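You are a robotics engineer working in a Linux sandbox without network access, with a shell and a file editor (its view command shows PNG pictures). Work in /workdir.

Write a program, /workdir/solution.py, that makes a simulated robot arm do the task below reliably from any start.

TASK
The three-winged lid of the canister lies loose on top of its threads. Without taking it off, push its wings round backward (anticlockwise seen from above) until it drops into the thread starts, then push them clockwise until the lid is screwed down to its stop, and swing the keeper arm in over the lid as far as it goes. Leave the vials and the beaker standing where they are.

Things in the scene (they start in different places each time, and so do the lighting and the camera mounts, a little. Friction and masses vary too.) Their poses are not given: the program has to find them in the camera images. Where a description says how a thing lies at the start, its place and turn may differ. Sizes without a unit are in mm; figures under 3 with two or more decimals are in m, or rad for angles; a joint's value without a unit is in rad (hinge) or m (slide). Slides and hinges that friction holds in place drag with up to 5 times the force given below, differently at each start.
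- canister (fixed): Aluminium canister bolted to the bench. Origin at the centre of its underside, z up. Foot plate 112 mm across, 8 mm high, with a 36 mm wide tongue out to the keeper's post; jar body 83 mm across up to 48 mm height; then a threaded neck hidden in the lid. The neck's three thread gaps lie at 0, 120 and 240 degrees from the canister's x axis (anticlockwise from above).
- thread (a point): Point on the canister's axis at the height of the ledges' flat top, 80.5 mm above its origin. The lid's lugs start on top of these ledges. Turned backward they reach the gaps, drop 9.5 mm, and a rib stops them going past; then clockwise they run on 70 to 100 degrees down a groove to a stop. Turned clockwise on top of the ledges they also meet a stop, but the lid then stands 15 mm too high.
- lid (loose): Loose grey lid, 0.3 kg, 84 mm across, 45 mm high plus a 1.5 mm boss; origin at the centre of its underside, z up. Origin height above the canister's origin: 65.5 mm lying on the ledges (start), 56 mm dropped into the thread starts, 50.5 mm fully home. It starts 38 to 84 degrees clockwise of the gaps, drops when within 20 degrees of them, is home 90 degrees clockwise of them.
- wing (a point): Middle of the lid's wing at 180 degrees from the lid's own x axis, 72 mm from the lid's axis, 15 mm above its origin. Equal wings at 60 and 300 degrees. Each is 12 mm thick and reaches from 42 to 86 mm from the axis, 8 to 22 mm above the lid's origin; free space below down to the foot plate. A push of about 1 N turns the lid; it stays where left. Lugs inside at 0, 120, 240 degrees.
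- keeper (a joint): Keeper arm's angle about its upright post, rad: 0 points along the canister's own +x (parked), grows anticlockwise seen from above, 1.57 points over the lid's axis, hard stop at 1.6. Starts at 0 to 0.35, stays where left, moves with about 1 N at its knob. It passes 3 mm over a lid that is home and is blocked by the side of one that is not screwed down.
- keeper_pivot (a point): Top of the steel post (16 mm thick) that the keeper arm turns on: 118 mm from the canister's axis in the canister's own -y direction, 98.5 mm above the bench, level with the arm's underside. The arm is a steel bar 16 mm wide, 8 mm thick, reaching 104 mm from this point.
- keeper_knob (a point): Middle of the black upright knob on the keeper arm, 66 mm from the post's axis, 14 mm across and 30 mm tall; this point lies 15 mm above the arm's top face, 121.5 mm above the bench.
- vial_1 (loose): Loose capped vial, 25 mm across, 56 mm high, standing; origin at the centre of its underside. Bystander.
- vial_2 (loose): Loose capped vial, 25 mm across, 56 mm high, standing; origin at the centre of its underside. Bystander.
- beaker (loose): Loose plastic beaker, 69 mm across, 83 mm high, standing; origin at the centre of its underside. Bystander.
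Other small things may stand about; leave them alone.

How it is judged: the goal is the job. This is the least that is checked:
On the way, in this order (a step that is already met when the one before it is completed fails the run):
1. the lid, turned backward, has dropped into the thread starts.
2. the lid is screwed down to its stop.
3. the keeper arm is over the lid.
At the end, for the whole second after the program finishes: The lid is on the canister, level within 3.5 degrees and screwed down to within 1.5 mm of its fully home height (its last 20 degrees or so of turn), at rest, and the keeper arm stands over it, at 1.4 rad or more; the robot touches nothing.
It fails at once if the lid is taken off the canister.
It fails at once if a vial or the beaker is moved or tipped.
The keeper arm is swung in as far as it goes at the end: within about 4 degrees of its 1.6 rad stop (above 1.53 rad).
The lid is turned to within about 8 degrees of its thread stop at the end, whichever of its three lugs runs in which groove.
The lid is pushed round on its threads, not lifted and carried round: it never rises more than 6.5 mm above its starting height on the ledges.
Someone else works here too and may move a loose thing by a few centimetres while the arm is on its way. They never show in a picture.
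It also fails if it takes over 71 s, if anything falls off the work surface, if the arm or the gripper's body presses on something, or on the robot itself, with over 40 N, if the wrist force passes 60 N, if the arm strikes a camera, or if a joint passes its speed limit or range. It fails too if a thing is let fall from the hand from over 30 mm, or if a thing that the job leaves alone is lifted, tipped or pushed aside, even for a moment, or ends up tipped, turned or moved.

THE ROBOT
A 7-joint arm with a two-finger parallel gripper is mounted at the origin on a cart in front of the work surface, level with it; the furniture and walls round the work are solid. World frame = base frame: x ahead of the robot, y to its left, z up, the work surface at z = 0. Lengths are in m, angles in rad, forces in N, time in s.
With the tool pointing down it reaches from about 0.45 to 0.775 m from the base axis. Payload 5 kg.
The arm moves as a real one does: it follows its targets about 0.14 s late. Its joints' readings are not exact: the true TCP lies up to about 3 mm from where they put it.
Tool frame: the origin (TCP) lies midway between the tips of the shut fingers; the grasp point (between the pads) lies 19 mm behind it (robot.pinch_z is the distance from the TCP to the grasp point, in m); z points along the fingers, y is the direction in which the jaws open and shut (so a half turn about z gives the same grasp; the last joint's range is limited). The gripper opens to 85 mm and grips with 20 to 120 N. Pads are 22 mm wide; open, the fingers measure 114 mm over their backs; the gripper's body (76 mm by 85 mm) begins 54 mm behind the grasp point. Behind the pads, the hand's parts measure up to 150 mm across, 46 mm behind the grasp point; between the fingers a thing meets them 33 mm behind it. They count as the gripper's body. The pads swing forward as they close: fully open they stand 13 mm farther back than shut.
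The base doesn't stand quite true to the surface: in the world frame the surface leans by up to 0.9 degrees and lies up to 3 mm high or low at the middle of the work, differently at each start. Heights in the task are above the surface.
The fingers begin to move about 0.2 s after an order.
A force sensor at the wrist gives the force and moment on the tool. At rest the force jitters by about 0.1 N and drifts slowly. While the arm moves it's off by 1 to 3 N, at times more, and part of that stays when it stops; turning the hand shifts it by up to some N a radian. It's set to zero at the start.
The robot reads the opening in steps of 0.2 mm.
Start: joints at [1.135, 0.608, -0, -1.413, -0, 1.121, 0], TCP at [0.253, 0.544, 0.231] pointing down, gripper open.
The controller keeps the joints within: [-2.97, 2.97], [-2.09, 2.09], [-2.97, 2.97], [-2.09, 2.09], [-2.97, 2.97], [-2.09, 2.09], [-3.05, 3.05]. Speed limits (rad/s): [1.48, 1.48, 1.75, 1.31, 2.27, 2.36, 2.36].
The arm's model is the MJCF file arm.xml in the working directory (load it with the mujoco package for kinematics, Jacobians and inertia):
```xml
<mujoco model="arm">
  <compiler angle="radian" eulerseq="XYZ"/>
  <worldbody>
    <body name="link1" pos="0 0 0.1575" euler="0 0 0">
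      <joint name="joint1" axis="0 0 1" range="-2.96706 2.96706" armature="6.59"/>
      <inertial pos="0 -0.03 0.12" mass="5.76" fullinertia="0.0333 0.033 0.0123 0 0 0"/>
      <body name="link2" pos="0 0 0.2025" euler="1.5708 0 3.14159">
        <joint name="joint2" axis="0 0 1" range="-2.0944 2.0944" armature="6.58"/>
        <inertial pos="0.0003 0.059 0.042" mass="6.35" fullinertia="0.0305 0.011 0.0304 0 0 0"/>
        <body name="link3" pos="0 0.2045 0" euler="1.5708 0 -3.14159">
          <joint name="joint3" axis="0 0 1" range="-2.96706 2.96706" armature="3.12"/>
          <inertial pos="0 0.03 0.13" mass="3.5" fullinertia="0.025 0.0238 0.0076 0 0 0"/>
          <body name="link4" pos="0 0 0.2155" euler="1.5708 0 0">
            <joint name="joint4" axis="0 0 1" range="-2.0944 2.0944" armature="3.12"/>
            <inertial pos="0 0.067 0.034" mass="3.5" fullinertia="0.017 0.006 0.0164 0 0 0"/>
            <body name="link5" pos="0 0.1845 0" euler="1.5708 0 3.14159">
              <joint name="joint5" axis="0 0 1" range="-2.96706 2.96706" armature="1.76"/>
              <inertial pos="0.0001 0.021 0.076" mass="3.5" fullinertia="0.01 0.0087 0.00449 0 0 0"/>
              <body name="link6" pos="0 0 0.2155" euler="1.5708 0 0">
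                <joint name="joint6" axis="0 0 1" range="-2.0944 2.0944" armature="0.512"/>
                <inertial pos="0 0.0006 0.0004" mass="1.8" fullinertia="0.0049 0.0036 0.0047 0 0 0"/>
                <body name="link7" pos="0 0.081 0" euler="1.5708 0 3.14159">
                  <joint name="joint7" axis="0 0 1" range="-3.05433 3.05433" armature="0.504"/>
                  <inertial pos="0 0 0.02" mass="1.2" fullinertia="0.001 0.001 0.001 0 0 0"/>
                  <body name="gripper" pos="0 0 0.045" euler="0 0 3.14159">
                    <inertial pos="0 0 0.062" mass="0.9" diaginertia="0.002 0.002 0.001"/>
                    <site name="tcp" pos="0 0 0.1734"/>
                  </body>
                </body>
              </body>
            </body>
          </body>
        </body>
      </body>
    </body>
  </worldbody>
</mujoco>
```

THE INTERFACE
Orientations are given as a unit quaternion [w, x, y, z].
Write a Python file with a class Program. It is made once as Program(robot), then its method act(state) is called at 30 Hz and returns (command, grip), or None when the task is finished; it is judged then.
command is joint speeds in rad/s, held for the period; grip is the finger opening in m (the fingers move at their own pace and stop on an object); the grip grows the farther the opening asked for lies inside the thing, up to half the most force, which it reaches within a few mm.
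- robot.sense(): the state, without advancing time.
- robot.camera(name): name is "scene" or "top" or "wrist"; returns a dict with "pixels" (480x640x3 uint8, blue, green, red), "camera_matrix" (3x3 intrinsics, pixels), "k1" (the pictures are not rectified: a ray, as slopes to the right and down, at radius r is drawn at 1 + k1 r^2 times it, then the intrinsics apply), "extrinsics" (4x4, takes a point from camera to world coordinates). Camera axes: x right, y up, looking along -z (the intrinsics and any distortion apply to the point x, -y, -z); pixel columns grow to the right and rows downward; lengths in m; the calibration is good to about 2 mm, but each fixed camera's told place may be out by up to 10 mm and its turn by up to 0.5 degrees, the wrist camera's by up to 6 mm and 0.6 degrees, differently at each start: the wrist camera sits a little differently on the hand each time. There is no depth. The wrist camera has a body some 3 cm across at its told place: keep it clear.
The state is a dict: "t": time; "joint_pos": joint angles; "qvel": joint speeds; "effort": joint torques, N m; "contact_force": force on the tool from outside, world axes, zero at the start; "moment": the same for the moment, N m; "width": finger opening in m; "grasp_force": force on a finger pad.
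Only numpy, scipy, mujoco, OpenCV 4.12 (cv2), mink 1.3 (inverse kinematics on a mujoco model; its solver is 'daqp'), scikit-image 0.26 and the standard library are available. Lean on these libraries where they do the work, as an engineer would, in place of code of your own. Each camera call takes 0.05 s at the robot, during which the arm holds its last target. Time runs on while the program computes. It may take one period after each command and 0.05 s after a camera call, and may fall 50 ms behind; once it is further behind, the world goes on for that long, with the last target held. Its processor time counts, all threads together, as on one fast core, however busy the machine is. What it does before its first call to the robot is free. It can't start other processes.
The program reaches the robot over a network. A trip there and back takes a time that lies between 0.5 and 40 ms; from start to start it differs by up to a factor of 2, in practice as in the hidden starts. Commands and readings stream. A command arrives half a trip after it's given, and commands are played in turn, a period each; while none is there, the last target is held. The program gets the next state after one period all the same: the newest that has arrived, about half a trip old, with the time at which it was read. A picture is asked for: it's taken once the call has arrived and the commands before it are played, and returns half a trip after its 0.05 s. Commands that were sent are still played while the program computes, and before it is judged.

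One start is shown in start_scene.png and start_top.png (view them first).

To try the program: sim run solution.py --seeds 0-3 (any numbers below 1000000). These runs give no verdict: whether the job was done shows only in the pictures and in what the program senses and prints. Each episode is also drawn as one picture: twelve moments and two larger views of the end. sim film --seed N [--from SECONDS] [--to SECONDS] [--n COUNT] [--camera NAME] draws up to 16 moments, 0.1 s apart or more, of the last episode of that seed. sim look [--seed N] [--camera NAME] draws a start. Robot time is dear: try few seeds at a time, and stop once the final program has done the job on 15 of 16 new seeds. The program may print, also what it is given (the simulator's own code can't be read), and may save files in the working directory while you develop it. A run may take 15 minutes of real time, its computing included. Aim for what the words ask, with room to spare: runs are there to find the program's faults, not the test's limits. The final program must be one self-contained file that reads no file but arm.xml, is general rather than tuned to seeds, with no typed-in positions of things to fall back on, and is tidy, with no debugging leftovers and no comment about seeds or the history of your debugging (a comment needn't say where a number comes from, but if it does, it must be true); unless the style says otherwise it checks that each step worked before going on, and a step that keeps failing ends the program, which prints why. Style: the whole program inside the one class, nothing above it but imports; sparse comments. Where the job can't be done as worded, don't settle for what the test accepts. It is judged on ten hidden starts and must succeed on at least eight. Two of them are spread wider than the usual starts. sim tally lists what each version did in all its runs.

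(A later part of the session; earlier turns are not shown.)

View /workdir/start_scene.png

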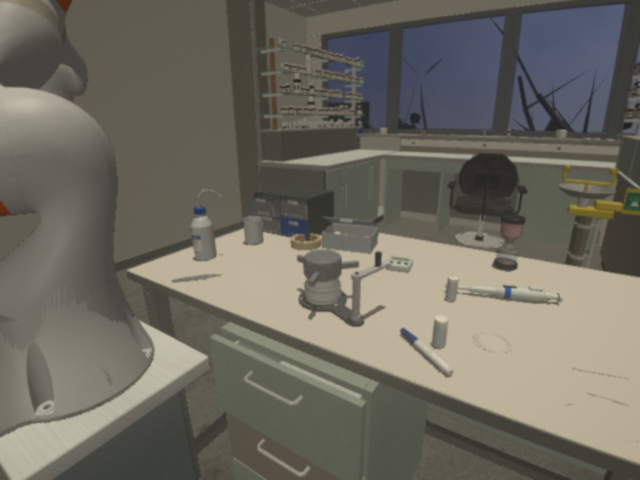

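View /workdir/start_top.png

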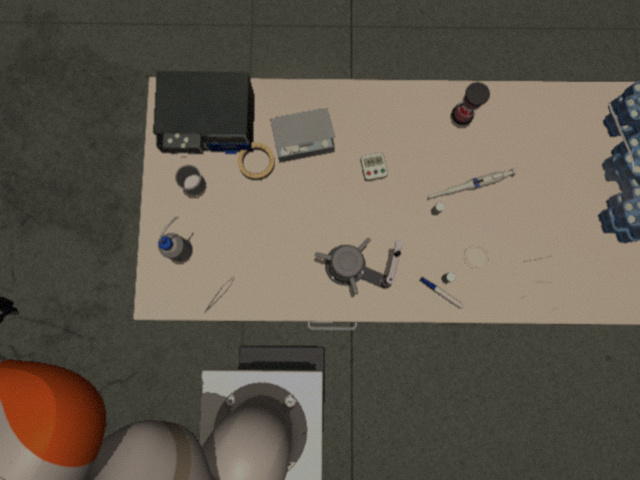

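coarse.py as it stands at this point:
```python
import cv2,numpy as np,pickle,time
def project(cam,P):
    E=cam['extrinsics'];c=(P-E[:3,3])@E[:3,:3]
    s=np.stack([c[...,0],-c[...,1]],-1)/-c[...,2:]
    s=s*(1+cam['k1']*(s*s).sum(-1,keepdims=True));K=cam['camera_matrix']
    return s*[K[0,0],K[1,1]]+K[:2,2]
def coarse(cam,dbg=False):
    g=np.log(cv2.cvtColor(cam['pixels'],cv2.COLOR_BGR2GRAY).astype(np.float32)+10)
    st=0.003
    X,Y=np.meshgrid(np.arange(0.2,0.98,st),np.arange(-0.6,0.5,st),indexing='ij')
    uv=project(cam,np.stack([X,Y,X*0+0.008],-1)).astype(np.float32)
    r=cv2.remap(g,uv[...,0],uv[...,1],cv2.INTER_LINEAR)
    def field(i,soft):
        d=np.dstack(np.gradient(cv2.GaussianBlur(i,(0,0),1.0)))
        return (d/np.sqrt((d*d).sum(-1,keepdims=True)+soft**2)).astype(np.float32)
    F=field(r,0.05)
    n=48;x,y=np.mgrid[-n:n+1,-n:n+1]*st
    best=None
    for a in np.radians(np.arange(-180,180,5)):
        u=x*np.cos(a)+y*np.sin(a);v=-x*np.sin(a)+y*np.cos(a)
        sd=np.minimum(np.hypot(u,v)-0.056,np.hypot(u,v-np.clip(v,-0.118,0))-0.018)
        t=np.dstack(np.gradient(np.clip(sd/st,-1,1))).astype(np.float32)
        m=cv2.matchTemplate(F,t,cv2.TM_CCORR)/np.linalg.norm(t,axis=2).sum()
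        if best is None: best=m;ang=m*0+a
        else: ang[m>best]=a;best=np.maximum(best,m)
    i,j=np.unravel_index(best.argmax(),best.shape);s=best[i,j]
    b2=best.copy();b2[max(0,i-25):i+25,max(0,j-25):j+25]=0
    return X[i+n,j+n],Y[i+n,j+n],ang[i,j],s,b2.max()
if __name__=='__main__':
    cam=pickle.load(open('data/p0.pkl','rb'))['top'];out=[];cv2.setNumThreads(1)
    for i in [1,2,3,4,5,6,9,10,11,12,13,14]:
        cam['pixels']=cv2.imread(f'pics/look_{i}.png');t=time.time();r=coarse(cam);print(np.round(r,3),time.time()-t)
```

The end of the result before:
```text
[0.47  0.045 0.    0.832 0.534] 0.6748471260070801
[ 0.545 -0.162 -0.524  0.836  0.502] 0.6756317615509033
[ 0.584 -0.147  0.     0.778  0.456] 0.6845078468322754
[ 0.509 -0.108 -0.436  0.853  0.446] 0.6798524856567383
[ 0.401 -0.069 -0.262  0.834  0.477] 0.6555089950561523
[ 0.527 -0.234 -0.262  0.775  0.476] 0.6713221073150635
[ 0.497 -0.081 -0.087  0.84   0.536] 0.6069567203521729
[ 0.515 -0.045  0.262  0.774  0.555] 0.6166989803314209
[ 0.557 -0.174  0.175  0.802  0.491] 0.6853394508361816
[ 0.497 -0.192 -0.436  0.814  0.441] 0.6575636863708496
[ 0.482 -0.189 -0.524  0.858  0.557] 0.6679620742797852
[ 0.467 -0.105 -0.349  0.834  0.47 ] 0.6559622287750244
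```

```bash
cd /workdir; python -c "
import cv2,pickle,numpy as np
d=pickle.load(open('data/p0.pkl','rb'))
a=cv2.resize(d['top']['pixels'][160:280,120:280],None,fx=5,fy=5,interpolation=cv2.INTER_CUBIC)
b=cv2.resize(d['scene']['pixels'][170:290,160:320],None,fx=5,fy=5,interpolation=cv2.INTER_CUBIC)
cv2.imwrite('m.png',np.hstack([a,b]))"
```

View /workdir/m.png

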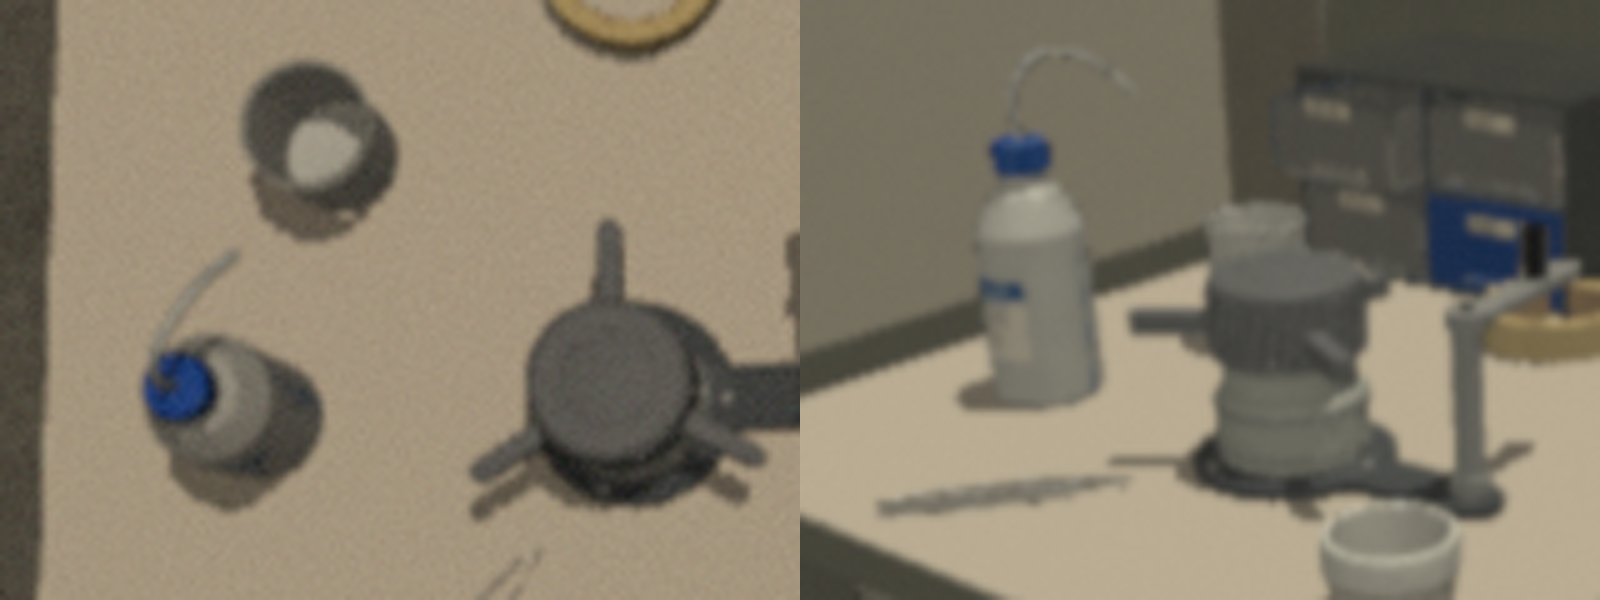

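```bash
cd /workdir; python -c "
import pickle,numpy as np
from coarse import project
from scipy.optimize import least_squares
d=pickle.load(open('data/p0.pkl','rb'))
for n,a,b in [('tip',(238,255),(1135,92)),('arch',(178,305),(1055,52)),('cap',(178,385),(1020,140)),('lid',(610,378),(1285,272)),('box',(0,0),(1300,70))][:4]:
  A=np.array(a)/5+[120,160]-.4;B=(np.array(b)-[800,0])/5+[160,170]-.4
  r=least_squares(lambda p:np.r_[project(d['top'],p)-A,project(d['scene'],p)-B],[.5,.2,.1]);print(n,r.x.round(3),r.fun.round(1))
"
```

```text
tip [0.528 0.203 0.177] [ 1.8 -2.1 -3.4  0.1]
arch [0.497 0.225 0.204] [ 0.7 -0.9 -1.4  0. ]
cap [0.469 0.237 0.156] [ 1.6 -2.1 -3.1  0.1]
lid [0.474 0.036 0.108] [ 2.1 -2.2 -3.2  0.2]
```

```bash
cd /workdir; cat > probe1.py <<'E'
import pickle, cv2, mink, mujoco, numpy as np
from scipy.spatial.transform import Rotation
exec(open('coarse.py').read().split("if __name__")[0])
class Program:
    DT=1/30
    def __init__(self, robot):
        self.robot=robot
        m=self.model=mujoco.MjModel.from_xml_path('arm.xml')
        self.conf=mink.Configuration(m)
        self.task=mink.FrameTask('tcp','site',1.0,0.3,lm_damping=1e-4)
        self.post=mink.PostureTask(m,cost=[0,0,0.02,0,0,0,0]); self.post.set_target(np.zeros(7))
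        self.lim=[mink.ConfigurationLimit(m,min_distance_from_limits=0.03)]
        self.state=robot.sense(); self.q=self.state['joint_pos'].copy(); self.grip=0.03
        self.g=self.run()
    def act(self,st):
        self.state=st
        v=next(self.g,None)
        if v is None: return None
        self.q=self.q+v*self.DT
        return v,self.grip
    def ik(self,p,yaw,q):
        R=Rotation.from_euler('xz',[np.pi,yaw]).as_matrix()
        self.task.set_target(mink.SE3.from_rotation_and_translation(mink.SO3.from_matrix(R),np.array(p)))
        self.conf.update(q)
        for _ in range(30):
            self.conf.integrate_inplace(mink.solve_ik(self.conf,[self.task,self.post],1.0,'daqp',1e-5,limits=self.lim)*0.5,1.0)
        return self.conf.q
    def go(self,q1):
        q0=self.q.copy();T=max(0.6,1.9*np.max(abs(q1-q0)/np.array([1.48,1.48,1.75,1.31,2.27,2.36,2.36]))/0.75);n=int(T*30)
        for i in range(1,n+1):
            s=i/n;s=s**3*(10-15*s+6*s*s)
            yield (q0+s*(q1-q0)-self.q)*30
    def run(self):
        top=self.robot.camera('top');x,y,a,s,s2=coarse(top);print(x,y,a,s,s2)
        d={'top':top,'views':[],'coarse':(x,y,a),'st':[]}
        c=np.array([x+0.025*np.sin(a),y-0.025*np.cos(a)])
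        for yaw in np.radians([80,0,-80]):
            p=np.r_[c+np.array([[np.cos(yaw),np.sin(yaw)],[np.sin(yaw),-np.cos(yaw)]])@[-0.03,-0.024],0.26]
            q=self.q.copy();q[0]=np.arctan2(p[1],p[0]);q[6]=q[0]-yaw
            yield from self.go(self.ik(p,yaw,q))
            for i in range(10): yield np.zeros(7)
            d['views'].append(self.robot.camera('wrist'));d['st'].append(self.robot.sense())
            print(self.state['t'],(self.q-self.state['joint_pos']).round(4),self.state['contact_force'].round(2),self.state['width'])
        pickle.dump(d,open('data/v_%.3f_%.3f.pkl'%(x,y),'wb'))
E
sim run probe1.py --seeds 4-5; ls data
```

```text
seed 4: ran (8.49 s, 0.42 s of it while the program computed)
  peaks (forces smoothed over 0.04 s; joint_speed as a share of its limit): {'wrist_N': 1.69, 'joint_speed': 0.74}
  printed:
    0.5480000000000003 -0.11699999999999955 -0.4363323129985824 0.84086204 0.44494125
    3.2667 [-0.     -0.      0.      0.      0.     -0.     -0.0001] [ 0.38 -0.2  -0.04] 0.02996
    5.2167 [ 0.     -0.      0.     -0.      0.     -0.      0.0002] [ 0.19  1.61 -0.22] 0.02996
    7.1417 [ 0.      0.     -0.      0.      0.      0.      0.0002] [ 1.82  2.08 -0.03] 0.02996
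seed 5: ran (8.34 s, 0.27 s of it while the program computed)
  peaks (forces smoothed over 0.04 s; joint_speed as a share of its limit): {'wrist_N': 1.7, 'joint_speed': 0.74}
  printed:
    0.4280000000000002 -0.0689999999999995 -0.2617993877991494 0.848602 0.46903896
    3.0833 [-0.     -0.      0.     -0.     -0.     -0.     -0.0001] [-0.18 -0.06 -0.11] 0.02996
    5.075 [ 0.     -0.     -0.     -0.      0.     -0.      0.0002] [ 1.26 -0.31 -0.1 ] 0.02996
    6.9917 [ 0.      0.     -0.      0.      0.      0.      0.0002] [ 1.4  -1.85 -0.03] 0.02996
seed 4 drawn, picture: /workdir/pics/film_3_4.png
seed 5 drawn, picture: /workdir/pics/film_3_5.png
2 run
p0.pkl
v_0.428_-0.069.pkl
v_0.548_-0.117.pkl
```

```bash
cd /workdir; python -c "
import pickle,numpy as np,cv2,glob,mujoco
np.set_printoptions(precision=4,suppress=True)
m=mujoco.MjModel.from_xml_path('arm.xml'); D=mujoco.MjData(m)
rows=[]
for f in sorted(glob.glob('data/v_*')):
  d=pickle.load(open(f,'rb'));rows.append(np.hstack([v['pixels'] for v in d['views']]))
  for v,s in zip(d['views'],d['st']):
    D.qpos[:]=s['joint_pos']; mujoco.mj_kinematics(m,D)
    T=np.eye(4); T[:3,:3]=D.site_xmat[0].reshape(3,3); T[:3,3]=D.site_xpos[0]
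    print((np.linalg.inv(T)@v['extrinsics'])[:3].ravel(), v['camera_matrix'][0],v['k1'])
cv2.imwrite('m.png',np.vstack(rows))
d=pickle.load(open(f,'rb'));cv2.imwrite('m2.png',cv2.resize(d['views'][1]['pixels'][30:380,180:560],None,fx=3.5,fy=3.5,interpolation=cv2.INTER_CUBIC))
"
```

View /workdir/m.png

View /workdir/m2.png

```text
[ 0.0003  0.9647  0.2632  0.066   1.     -0.0002 -0.0003  0.0238 -0.0002
  0.2632 -0.9647 -0.1422] [407.7849   0.     317.4796] 0.001993271190557059
[ 0.0004  0.9647  0.2632  0.066   1.     -0.0003 -0.0003  0.0238 -0.0002
  0.2632 -0.9647 -0.1422] [407.7849   0.     317.4796] 0.001993271190557059
[ 0.0004  0.9647  0.2632  0.066   1.     -0.0003 -0.0003  0.0238 -0.0002
  0.2632 -0.9647 -0.1422] [407.7849   0.     317.4796] 0.001993271190557059
[ 0.0003  0.9647  0.2632  0.0659  1.     -0.0002 -0.0003  0.0238 -0.0002
  0.2632 -0.9647 -0.1422] [407.7849   0.     317.4796] 0.001993271190557059
[ 0.0004  0.9647  0.2632  0.0659  1.     -0.0003 -0.0003  0.0238 -0.0002
  0.2632 -0.9647 -0.1422] [407.7849   0.     317.4796] 0.001993271190557059
[ 0.0004  0.9647  0.2632  0.0659  1.     -0.0003 -0.0003  0.0238 -0.0002
  0.2632 -0.9647 -0.1422] [407.7849   0.     317.4796] 0.001993271190557059
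```

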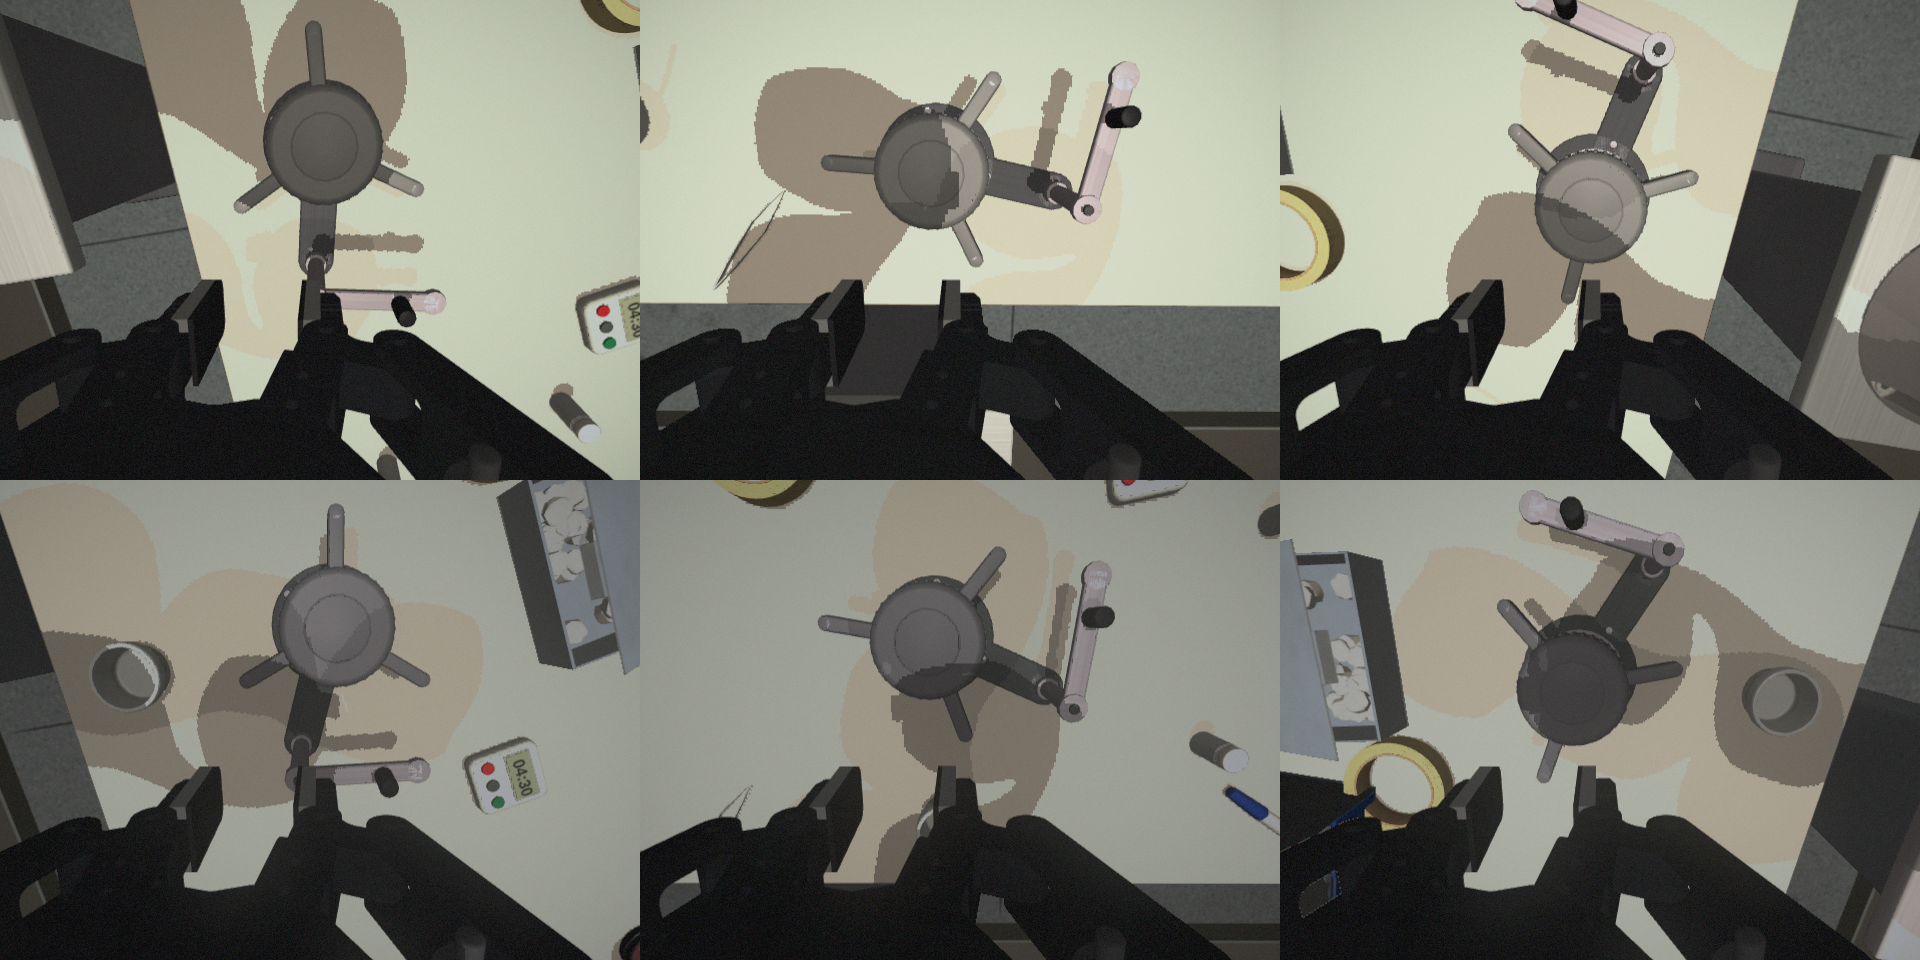

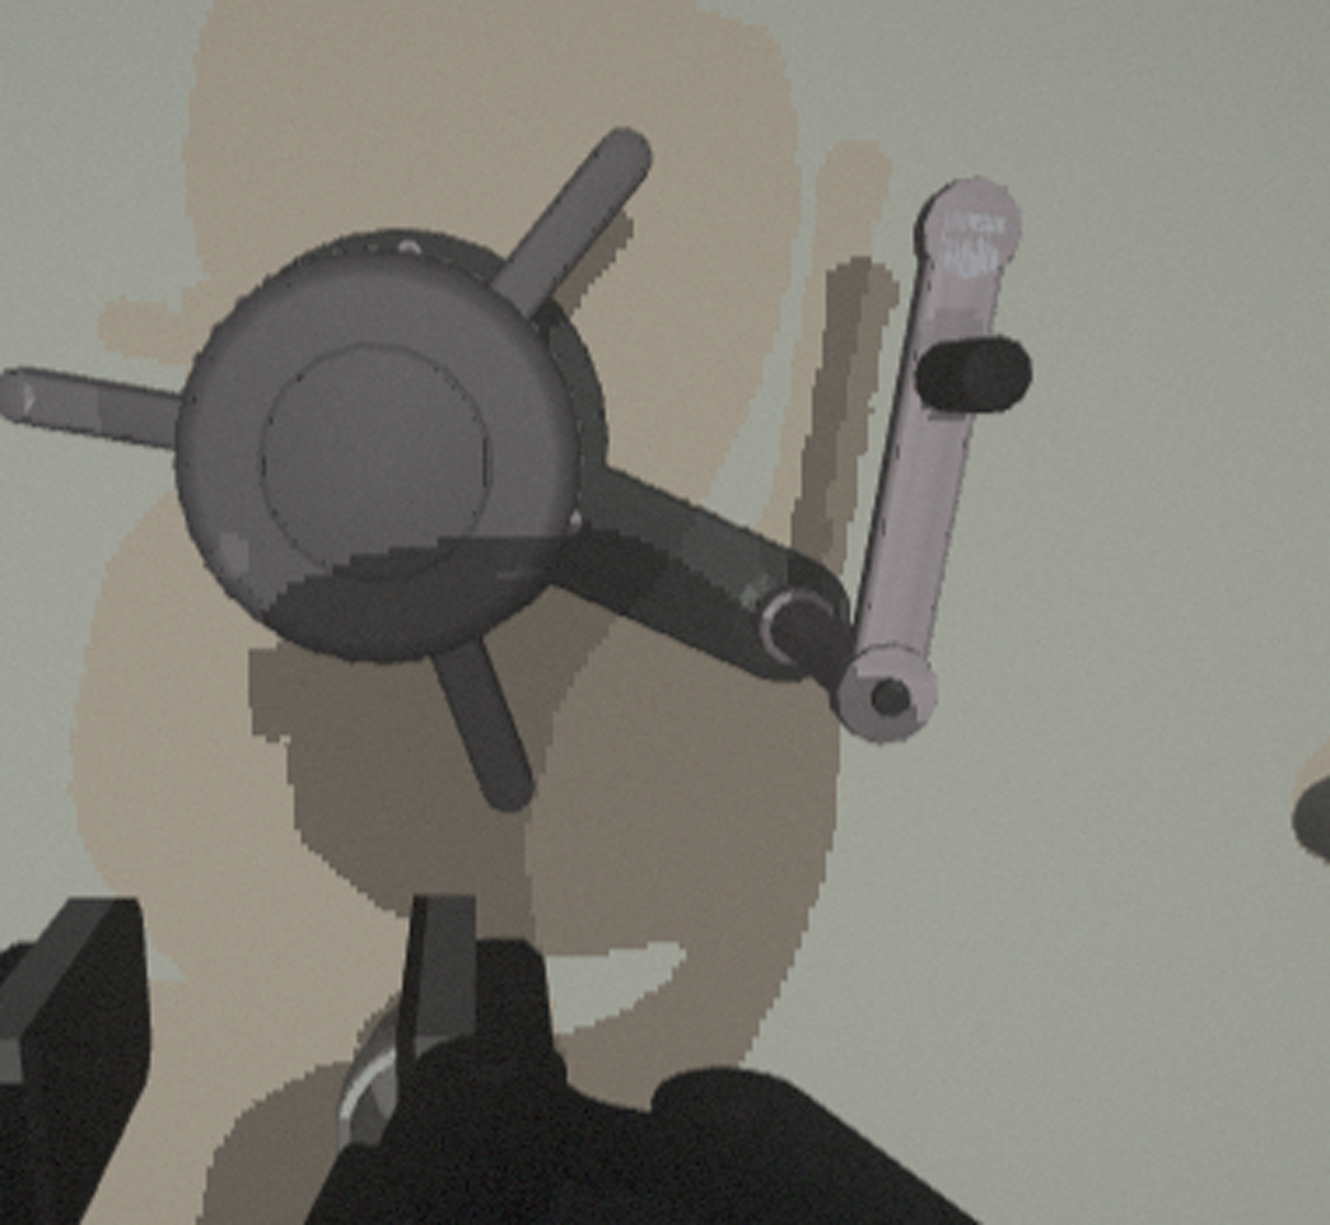

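```bash
cd /workdir; cat > solution.py <<'E'
import cv2
import mink
import mujoco
import numpy as np
from scipy.ndimage import map_coordinates
from scipy.optimize import least_squares
from scipy.spatial.transform import Rotation


class Program:
    """Pushes a wing, then the keeper's knob, with the pads of a part-open hand set astride them."""

    class Failure(Exception):
        pass

    DT = 1 / 30
    SPEED_LIMITS = np.array([1.48, 1.48, 1.75, 1.31, 2.27, 2.36, 2.36])
    MIN_REACH = 0.445
    OPENING = 0.030
    VIEW_HEIGHT = 0.25
    CLEAR_HEIGHT = 0.16
    FINGER_ROW = 262
    TRIES = 3

    PIVOT = np.array([0, -0.118, 0])
    KNOB_RADIUS, KEEPER_STOP = 0.066, 1.6
    WING, PUSH_RADIUS = np.radians(60), 0.072
    ON_LEDGES, DROPPED, HOME = 0.0655, 0.056, 0.0505
    HOME_TURN = np.radians(-90)

    # Layout of the estimate: canister pose, lid and keeper on it, error of the wrist camera's mount.
    X, Y, Z, YAW, TURN, LIFT, KEEPER = 0, 1, 2, 3, 6, 7, 10
    LEAN, PLAY, MOUNT_SHIFT, MOUNT_TURN = slice(4, 6), slice(8, 10), slice(11, 14), slice(14, 17)
    BASE, LID, ARM = range(3)

    def __init__(self, robot):
        cv2.setNumThreads(1)
        model = mujoco.MjModel.from_xml_path("arm.xml")
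        self.arm = mink.Configuration(model)
        self.tool_task = mink.FrameTask("tcp", "site", position_cost=1.0, orientation_cost=0.3)
        self.elbow_task = mink.PostureTask(model, cost=[0, 0, 0.05, 0, 0, 0, 0])
        self.elbow_task.set_target(np.zeros(7))
        self.limits = [mink.ConfigurationLimit(model, min_distance_from_limits=0.03)]
        self.parts = self.make_parts()
        self.est = np.zeros(17)
        self.robot = robot
        self.state = robot.sense()
        self.q = np.array(self.state["joint_pos"])
        self.steps = self.job()

    def act(self, state):
        self.state = state
        target = next(self.steps, None)
        if target is None:
            return None
        speed = (target - self.q) / self.DT
        speed /= max(1.0, np.max(np.abs(speed) / (0.85 * self.SPEED_LIMITS)))
        self.q = self.q + speed * self.DT
        return speed, self.OPENING

    # The job

    def job(self):
        try:
            yield from self.survey()
            yield from self.repeat("the lid did not drop into the thread starts", self.turn_back, self.has_dropped)
            yield from self.repeat("the lid did not screw down to its stop", self.screw_down, self.is_home)
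            yield from self.repeat("the keeper did not reach its stop", self.swing_keeper, self.is_kept)
            print("Done:", self.summary())
        except self.Failure as failure:
            print("Stopped:", failure)

    def repeat(self, complaint, push, worked):
        for attempt in range(self.TRIES):
            ended_well = yield from push(attempt)
            yield from self.inspect()
            if ended_well and worked():
                return
            print(f"Try {attempt + 1}: {complaint}; {self.summary()}")
        raise self.Failure(complaint)

    def summary(self):
        return (f"lid at {np.degrees(self.est[self.TURN]):.1f} deg and {1000 * self.est[self.LIFT]:.1f} mm, "
                f"keeper at {self.est[self.KEEPER]:.2f} rad")

    def has_dropped(self):
        return self.est[self.LIFT] < (self.ON_LEDGES + self.DROPPED) / 2

    def is_home(self):
        return self.est[self.LIFT] < self.HOME + 0.004 and self.est[self.TURN] < self.HOME_TURN + np.radians(6)

    def is_kept(self):
        return self.is_home() and self.est[self.KEEPER] > self.KEEPER_STOP - 0.05

    def wing_pose(self, turn, side):
        """Hand astride the wing that faces away from the robot; side +1 pushes anticlockwise, -1 clockwise."""
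        height = np.interp(turn, [self.HOME_TURN, 0], [0.061, 0.066])
        return self.astride(np.zeros(3), self.WING + turn, self.PUSH_RADIUS, side * (self.OPENING / 2 - 0.006), height)

    def knob_pose(self, angle, side):
        return self.astride(self.PIVOT, angle, self.KNOB_RADIUS, side * (self.OPENING / 2 - 0.007), 0.117)

    def astride(self, centre, angle, radius, lead, height):
        local = centre + self.spin(angle) @ [radius, lead, height]
        turn, origin = self.frames(self.est)[self.BASE]
        return np.r_[origin + turn @ local, self.est[self.YAW] + angle]

    def turn_back(self, attempt):
        def pose(turn, side):
            return np.r_[self.wing_pose(turn, side)[:2], self.wing_pose(0, side)[2] + 0.002, self.wing_pose(turn, side)[3]]

        start, goal = self.est[self.TURN], np.radians(-5 + 9 * attempt)
        if not (yield from self.lower(pose(start, 0))):
            return False
        yield from self.push(pose, start, goal - np.radians(4), goal, +1)
        return True

    def screw_down(self, attempt):
        start = self.est[self.TURN]
        if not (yield from self.lower(self.wing_pose(start, 0))):
            return False
        return (yield from self.push(self.wing_pose, start, self.HOME_TURN + np.radians(8),
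                                     self.HOME_TURN - np.radians(16), -1, 6.0 + 3 * attempt))

    def swing_keeper(self, attempt):
        start = self.est[self.KEEPER]
        if not (yield from self.lower(self.knob_pose(start, 0))):
            return False
        return (yield from self.push(self.knob_pose, start, self.KEEPER_STOP - 0.14,
                                     self.KEEPER_STOP + 0.2, +1, 6.0 + 3 * attempt))

    # Motion; a pose is the TCP's x, y, z and the heading of the tool's x axis

    @staticmethod
    def spin(angle):
        c, s = np.cos(angle), np.sin(angle)
        return np.array([[c, -s, 0], [s, c, 0], [0, 0, 1]])

    def solve(self, pose, seed, rounds=3):
        """The tool points down, leaning outward only where it is too near the base for that."""
        reach = np.hypot(pose[0], pose[1])
        nearest = np.sqrt(self.MIN_REACH ** 2 - (pose[2] - 0.06) ** 2) - 0.02
        lean = max(0.0, nearest - reach) / 0.3 * np.array([-pose[1], pose[0], 0]) / reach
        turn = Rotation.from_rotvec(lean).as_matrix() @ self.spin(pose[3]) @ np.diag([1.0, -1, -1])
        self.tool_task.set_target(mink.SE3.from_rotation_and_translation(mink.SO3.from_matrix(turn), pose[:3]))
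        self.arm.update(seed)
        for _ in range(rounds):
            step = mink.solve_ik(self.arm, [self.tool_task, self.elbow_task], 1.0, "daqp", 1e-4, limits=self.limits)
            self.arm.integrate_inplace(step, 1.0)
        if np.linalg.norm(self.tool_task.compute_error(self.arm)[:3]) > 0.003:
            raise self.Failure(f"the point {np.round(pose[:3], 3)} is out of reach")
        return self.arm.q

    def commanded_pose(self):
        self.arm.update(self.q)
        tool = self.arm.get_transform_frame_to_world("tcp", "site").as_matrix()
        return np.r_[tool[:3, 3], np.arctan2(tool[1, 0], tool[0, 0])]

    def ramp(self, duration):
        count = int(np.ceil(duration / self.DT))
        return 0.5 - 0.5 * np.cos(np.pi * np.arange(1, count + 1) / count)

    def wait(self, duration):
        for _ in range(round(duration / self.DT)):
            yield self.q

    def travel(self, pose):
        seed = self.q.copy()
        seed[0] = np.arctan2(pose[1], pose[0])
        seed[6] = seed[0] - pose[3]
        start, goal = self.q, self.solve(pose, seed, rounds=20)
        for s in self.ramp(max(0.7, 2.3 * np.max(np.abs(goal - start) / self.SPEED_LIMITS))):
            yield start + s * (goal - start)

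    def slide(self, pose, speed, guard=np.inf):
        """Straight move; returns False if the force changed by more than guard on the way."""
        start, rest = self.commanded_pose(), self.state["contact_force"]
        step = pose - start
        step[3] = (step[3] + np.pi) % (2 * np.pi) - np.pi
        for s in self.ramp(max(0.35, np.linalg.norm(step[:3]) / speed)):
            if np.linalg.norm(self.state["contact_force"] - rest) > guard:
                return False
            yield self.solve(start + s * step, self.q)
        return True

    def rise(self, height):
        pose = self.commanded_pose()
        pose[2] = height
        yield from self.slide(pose, 0.14)

    def lower(self, pose):
        yield from self.travel(np.r_[pose[:2], self.CLEAR_HEIGHT, pose[3]])
        yield from self.slide(pose + [0, 0, 0.03, 0], 0.1, guard=8.0)
        if (yield from self.slide(pose, 0.035, guard=8.0)):
            return True
        yield from self.rise(self.CLEAR_HEIGHT)
        return False

    def push(self, pose, start, near, limit, side, stop_force=6.0):
        """Push along an arc, briskly to near and then creeping; returns whether a stop was felt before limit."""
        yield from self.wait(0.2)
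        rest = self.state["contact_force"]
        yield from self.slide(pose(start, side), 0.02)
        angle, rate, drag, stopped = start, 0.0, [], False
        while side * (limit - angle) > 0 and not stopped:
            left = side * (near - angle)
            rate = min(rate + 1.0 * self.DT, 0.5, np.sqrt(0.08 ** 2 + 1.0 * max(left, 0)))
            angle += side * rate * self.DT
            here = pose(angle, side)
            yield self.solve(here, self.q)
            force = side * (rest - self.state["contact_force"]) @ self.spin(here[3])[:, 1]
            drag.append(force)
            stopped = force > 18 or (left < 0 and force > np.median(drag[-45:]) + stop_force)
        yield from self.wait(0.15)
        yield from self.slide(pose(angle, 0.1 * side), 0.02)
        yield from self.rise(self.CLEAR_HEIGHT)
        return stopped

    # Looking

    def survey(self):
        self.locate(self.robot.camera("top"))
        yield from self.rise(self.VIEW_HEIGHT + 0.03)
        views = []
        for heading in np.radians([75, -75, 0]):
            views.append((yield from self.look(heading)))
        self.register(views)

    def look(self, heading):
        yaw = self.est[self.YAW]
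        middle = self.est[:3] + self.spin(yaw) @ [0.005, -0.02, 0]
        spot = middle + self.spin(yaw + heading) @ [-0.06, 0.024, 0]
        yield from self.travel(np.r_[spot[:2], self.VIEW_HEIGHT, yaw + heading])
        yield from self.wait(0.3)
        return self.prepare(self.robot.camera("wrist"))

    def inspect(self):
        self.update((yield from self.look(0.0)))

    @staticmethod
    def project(view, points, shift=np.zeros(3), turn=np.eye(3)):
        pose, lens = view["extrinsics"], view["camera_matrix"]
        local = ((points - pose[:3, 3]) @ pose[:3, :3] - shift) @ turn
        ray = local[..., :2] * [1, -1] / -local[..., 2:]
        ray *= 1 + view["k1"] * np.sum(ray ** 2, axis=-1, keepdims=True)
        return ray * np.diag(lens)[:2] + lens[:2, 2]

    @staticmethod
    def brightness(view):
        return np.log(cv2.cvtColor(view["pixels"], cv2.COLOR_BGR2GRAY).astype(np.float32) + 15)

    @staticmethod
    def directions(image, blur, soft):
        """Gradients by row and column, scaled so that every clear edge counts about the same."""
        slope = np.dstack(np.gradient(cv2.GaussianBlur(image, (0, 0), blur)))
        return (slope / np.sqrt(np.sum(slope ** 2, axis=2, keepdims=True) + soft ** 2)).astype(np.float32)

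    def locate(self, view):
        """Find the dark foot plate and its tongue in the top picture."""
        cell, half = 0.003, 48
        x, y = np.meshgrid(np.arange(0.18, 0.92, cell), np.arange(-0.6, 0.5, cell), indexing="ij")
        pixels = self.project(view, np.dstack([x, y, np.full_like(x, 0.008)])).astype(np.float32)
        field = self.directions(cv2.remap(self.brightness(view), pixels, None, cv2.INTER_LINEAR), 1.0, 0.05)
        grid = np.dstack(np.mgrid[-half:half + 1, -half:half + 1]) * cell
        found = []
        for yaw in np.radians(np.arange(-90, 91, 4)):
            u, v = np.moveaxis(grid @ self.spin(yaw)[:2, :2], 2, 0)
            outside = np.minimum(np.hypot(u, v) - 0.056, np.hypot(u, v - np.clip(v, self.PIVOT[1], 0)) - 0.018)
            shape = np.dstack(np.gradient(np.clip(outside / cell, -1, 1))).astype(np.float32)
            _, score, _, (j, i) = cv2.minMaxLoc(cv2.matchTemplate(field, shape, cv2.TM_CCORR))
            found.append((score / np.linalg.norm(shape, axis=2).sum(), x[i + half, 0], y[0, j + half], yaw))
        score, *place = max(found)
        if score < 0.6:
            raise self.Failure("the canister is not in the top picture")
        self.est[[self.X, self.Y, self.YAW]] = place

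    def make_parts(self):
        """Convex parts, topmost first: name, frame, surface points, and whether it is darker than the bench."""
        def solid(centres, profile):
            angles = np.linspace(0, 2 * np.pi, 48, endpoint=False)
            return np.array([(x + r * np.cos(a), y + r * np.sin(a), z)
                             for x, y in centres for r, z in profile for a in angles]) / 1000

        wing = solid([(36, 0), (80, 0)], [(4, 8), (6, 10), (6, 20), (4, 22)])
        bar = np.array([(x, y, z) for x in (0, 93) for y in (-8, 8) for z in (98.5, 106.5)]) / 1000
        return [
            ("knob", self.ARM, solid([(66, 0)], [(7, 106.5), (7, 135), (5.5, 136.5)]), True),
            ("hub", self.BASE, solid([(0, -118)], [(11, 98.5), (11, 108)]), False),
            ("tip", self.ARM, solid([(93, 0)], [(11, 98.5), (11, 106.5)]), False),
            ("bar", self.ARM, bar, False),
            ("lid", self.LID, solid([(0, 0)], [(42, 0), (42, 40), (40.5, 43.5), (37, 45)]), True),
            *[("wing", self.LID, wing @ self.spin(a).T, True) for a in np.radians([60, 180, 300])],
            ("post", self.BASE, solid([(0, -118)], [(8, 8), (8, 98.5)]), False),
            ("jar", self.BASE, solid([(0, 0)], [(41.5, 8), (41.5, 48)]), False),
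            ("foot", self.BASE, solid([(0, 0)], [(56, 0), (56, 8)]), True),
            ("tongue", self.BASE, solid([(0, -30), (0, -118)], [(18, 0), (18, 8)]), True),
        ]

    def frames(self, est):
        turn = Rotation.from_rotvec([*est[self.LEAN], 0]).as_matrix() @ self.spin(est[self.YAW])
        return [(turn, est[:3]),
                (turn @ self.spin(est[self.TURN]), est[:3] + turn @ [*est[self.PLAY], est[self.LIFT]]),
                (turn @ self.spin(est[self.KEEPER]), est[:3] + turn @ self.PIVOT)]

    def draw(self, view, est, frame, points):
        """Wrist pixels of points, each given in its own frame."""
        turns, origins = map(np.array, zip(*self.frames(est)))
        world = np.einsum("...ij,...j->...i", turns[frame], points) + origins[frame]
        return self.project(view, world, est[self.MOUNT_SHIFT], Rotation.from_rotvec(est[self.MOUNT_TURN]).as_matrix())

    def prepare(self, view):
        grey = self.brightness(view)
        return dict(view, grey=cv2.GaussianBlur(grey, (0, 0), 0.8), field=self.directions(grey, 2.0, 0.03)[..., ::-1])

    def outline(self, view, est, names):
        """Points of the named parts' silhouettes that the wrist camera should see, with outward normals."""
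        cover, found = np.zeros(view["grey"].shape, np.uint8), []
        cover[self.FINGER_ROW:] = 1
        for name, frame, surface, dark in self.parts:
            flat = self.draw(view, est, frame, surface)
            hull = cv2.convexHull(flat.astype(np.float32), returnPoints=False)[:, 0]
            if name in names:
                ring = np.r_[hull, hull[0]]
                edges = np.diff(flat[ring], axis=0)
                lengths = np.linalg.norm(edges, axis=1) + 1e-9
                along = np.r_[0, np.cumsum(lengths)]
                index, share = np.divmod(np.interp(np.arange(0, along[-1], 3.0), along, np.arange(len(ring))), 1)
                index = index.astype(int) % len(hull)
                points = surface[ring[index]] + share[:, None] * np.diff(surface[ring], axis=0)[index]
                pixels = flat[ring[index]] + share[:, None] * edges[index]
                normals = edges[index, ::-1] * [1, -1] / lengths[index, None]
                seen = map_coordinates(cover, (pixels + 2 * normals).T[::-1], order=0, cval=1) == 0
                seen &= map_coordinates(cover, (pixels - 2 * normals).T[::-1], order=0, cval=1) == 0
                count = seen.sum()
                found.append((np.full(count, frame), points[seen], pixels[seen], normals[seen], np.full(count, dark)))
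            cv2.fillConvexPoly(cover, np.round(flat[hull]).astype(np.int32), 1)
        return [np.concatenate(column) for column in zip(*found)]

    @staticmethod
    def agreement(view, pixels, normals, dark):
        columns = np.clip(np.round(pixels[..., 0]).astype(int), 0, view["field"].shape[1] - 1)
        rows = np.clip(np.round(pixels[..., 1]).astype(int), 0, view["field"].shape[0] - 1)
        along = np.sum(view["field"][rows, columns] * normals, axis=-1)
        return np.sum(np.where(dark, along, np.abs(along)), axis=-1) / max(len(dark), 30)

    def score(self, view, est, names):
        return self.agreement(view, *self.outline(view, est, names)[2:])

    def scan(self, views, index, values, names):
        trials = np.tile(self.est, (len(values), 1))
        trials[:, index] = values
        self.est = max(trials, key=lambda est: sum(self.score(view, est, names) for view in views))

    def fit(self, matches, prior, spread):
        """Robust least squares on the distances of model points from their matched edges."""
        def residuals(scaled):
            est = prior + scaled * spread
            gaps = np.concatenate([np.sum((self.draw(view, est, frame, points) - targets) * normals, axis=1)
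                                   for view, frame, points, targets, normals in matches])
            return np.r_[0.4 * np.sign(gaps) * np.sqrt(np.log1p(gaps ** 2 / tolerance ** 2)) * tolerance, scaled]

        scaled = (self.est - prior) / spread
        for tolerance in (5.0, 0.8):
            scaled = least_squares(residuals, scaled, max_nfev=4).x
        self.est = prior + scaled * spread

    def refine(self, views, prior, spread):
        names = ("knob", "hub", "tip", "bar", "lid", "wing", "foot", "tongue")
        for reach in (7, 4, 2.5):
            matches, offsets = [], np.arange(-reach - 0.5, reach + 0.6, 0.25)
            for view in views:
                frame, points, pixels, normals, dark = self.outline(view, self.est, names)
                line = pixels[:, None] + offsets[:, None] * normals[:, None]
                profile = map_coordinates(view["grey"], (line[..., 1], line[..., 0]), order=1, mode="nearest")
                step = profile[:, 4:] - profile[:, :-4]
                step = np.where(dark[:, None], step, np.abs(step))
                best = step.argmax(axis=1)
                good = (step.max(axis=1) > 0.04) & (best > 0) & (best < step.shape[1] - 1)
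                targets = line[np.arange(len(best)), best + 2]
                matches.append((view, frame[good], points[good], targets[good], normals[good]))
            self.fit(matches, prior, spread)
        for part in ("wing", "tongue", "knob"):
            if np.mean([self.score(view, self.est, [part]) for view in views]) < 0.45:
                raise self.Failure(f"the {part} cannot be made out in the wrist pictures")

    def register(self, views):
        """Fit everything, the camera's mount included, to pictures taken with the hand turned different ways."""
        self.est[[self.TURN, self.LIFT, self.KEEPER]] = np.radians(-60), self.ON_LEDGES, 0.17
        spread = np.array([0.03, 0.03, 0.0025, 0.1, 0.008, 0.008, 1, 0.0005, 0.001, 0.001, 1] + [0.003] * 3 + [0.006] * 3)
        shifts = np.mgrid[-50:51:2, -50:51:2].reshape(2, -1).T
        matches = []
        for view in views:
            frame, points, pixels, normals, dark = self.outline(view, self.est, ("lid", "foot", "tongue"))
            best = shifts[self.agreement(view, pixels + shifts[:, None], normals, dark).argmax()]
            matches.append((view, frame, points, pixels + best, normals))
        prior = self.est.copy()
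        self.fit(matches, prior, spread)
        self.scan(views, self.YAW, self.est[self.YAW] + np.radians(np.arange(-8, 9, 2)), ["tongue", "hub"])
        self.scan(views[-1:], self.TURN, np.radians(np.arange(-104, 16, 2)), ["wing"])
        self.scan(views[-1:], self.KEEPER, np.arange(-0.1, 0.6, 0.03), ["knob", "bar", "tip"])
        self.refine(views, prior, spread)

    def update(self, view):
        """Fit the lid and the keeper afresh, keeping what is known of the canister and the camera."""
        spread = np.array([0.0005] * 3 + [0.002] * 3 + [1, 0.02, 0.001, 0.001, 1] + [0.0002] * 3 + [0.0005] * 3)
        self.est[self.LIFT] = self.DROPPED
        self.scan([view], self.TURN, np.radians(np.arange(-104, 16, 2)), ["wing"])
        self.scan([view], self.KEEPER, np.arange(-0.1, 1.7, 0.03), ["knob", "bar", "tip"])
        self.refine([view], self.est.copy(), spread)
E
cat > off.py <<'E'
import pickle,glob,time,sys,cv2,numpy as np
from solution import Program
np.set_printoptions(precision=4,suppress=True,linewidth=200)
class R:
    def sense(s): return {'joint_pos':np.zeros(7)}
ALL=("knob", "hub", "tip", "bar", "lid", "wing", "foot", "tongue")
def overlay(p,v,k=3,box=(170,0,560,290)):
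    im=cv2.resize(v['pixels'],None,fx=k,fy=k,interpolation=cv2.INTER_CUBIC)
    f,pt,px,n,d=p.outline(v,p.est,ALL)
    for a in px: cv2.circle(im,tuple(np.round((a+.5)*k-.5).astype(int)),1,(0,0,255),-1)
    return im[int(box[1]*k):int(box[3]*k),int(box[0]*k):int(box[2]*k)]
if __name__=='__main__':
  rows=[]
  for f in sorted(glob.glob('data/v_*')):
    d=pickle.load(open(f,'rb'));p=Program(R());t=time.time();p.locate(d['top']);print(p.est[:4],time.time()-t)
    vs=[p.prepare(d['views'][i]) for i in (0,2,1)];t=time.time()
    p.register(vs);print(p.est,time.time()-t,[[round(p.score(v,p.est,[n]),2) for n in ALL] for v in vs])
    rows.append(np.hstack([overlay(p,v) for v in vs[1:]]))
    e=p.est.copy()
    for v in vs:
        p.est=e.copy();t=time.time();p.update(v);print(p.summary(),time.time()-t)
  cv2.imwrite('m.png',np.vstack(rows))
E
python off.py
```

View /workdir/m.png

```text
[ 0.429  -0.069   0.     -0.2443] 0.42551112174987793
[ 0.4258 -0.0689 -0.0013 -0.224   0.0089  0.0043 -1.426   0.0656  0.0002 -0.0001  0.0034 -0.0034 -0.0041  0.0008  0.0009  0.0007 -0.0004] 0.9174118041992188 [[np.float64(0.0), np.float64(0.0), np.float64(0.0), np.float64(0.0), np.float64(0.6), np.float64(0.9), np.float64(0.97), np.float64(0.97)], [np.float64(0.59), np.float64(0.33), np.float64(0.31), np.float64(0.79), np.float64(0.58), np.float64(0.72), np.float64(0.61), np.float64(0.97)], [np.float64(0.98), np.float64(0.43), np.float64(0.46), np.float64(0.81), np.float64(0.46), np.float64(0.78), np.float64(0.66), np.float64(0.97)]]
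Traceback (most recent call last):
  File "/workdir/off.py", line 21, in <module>
    p.est=e.copy();t=time.time();p.update(v);print(p.summary(),time.time()-t)
                                 ~~~~~~~~^^^
  File "/workdir/solution.py", line 409, in update
    self.refine([view], self.est.copy(), spread)
    ~~~~~~~~~~~^^^^^^^^^^^^^^^^^^^^^^^^^^^^^^^^^
  File "/workdir/solution.py", line 384, in refine
    raise self.Failure(f"the {part} cannot be made out in the wrist pictures")
solution.Program.Failure: the knob cannot be made out in the wrist pictures
```

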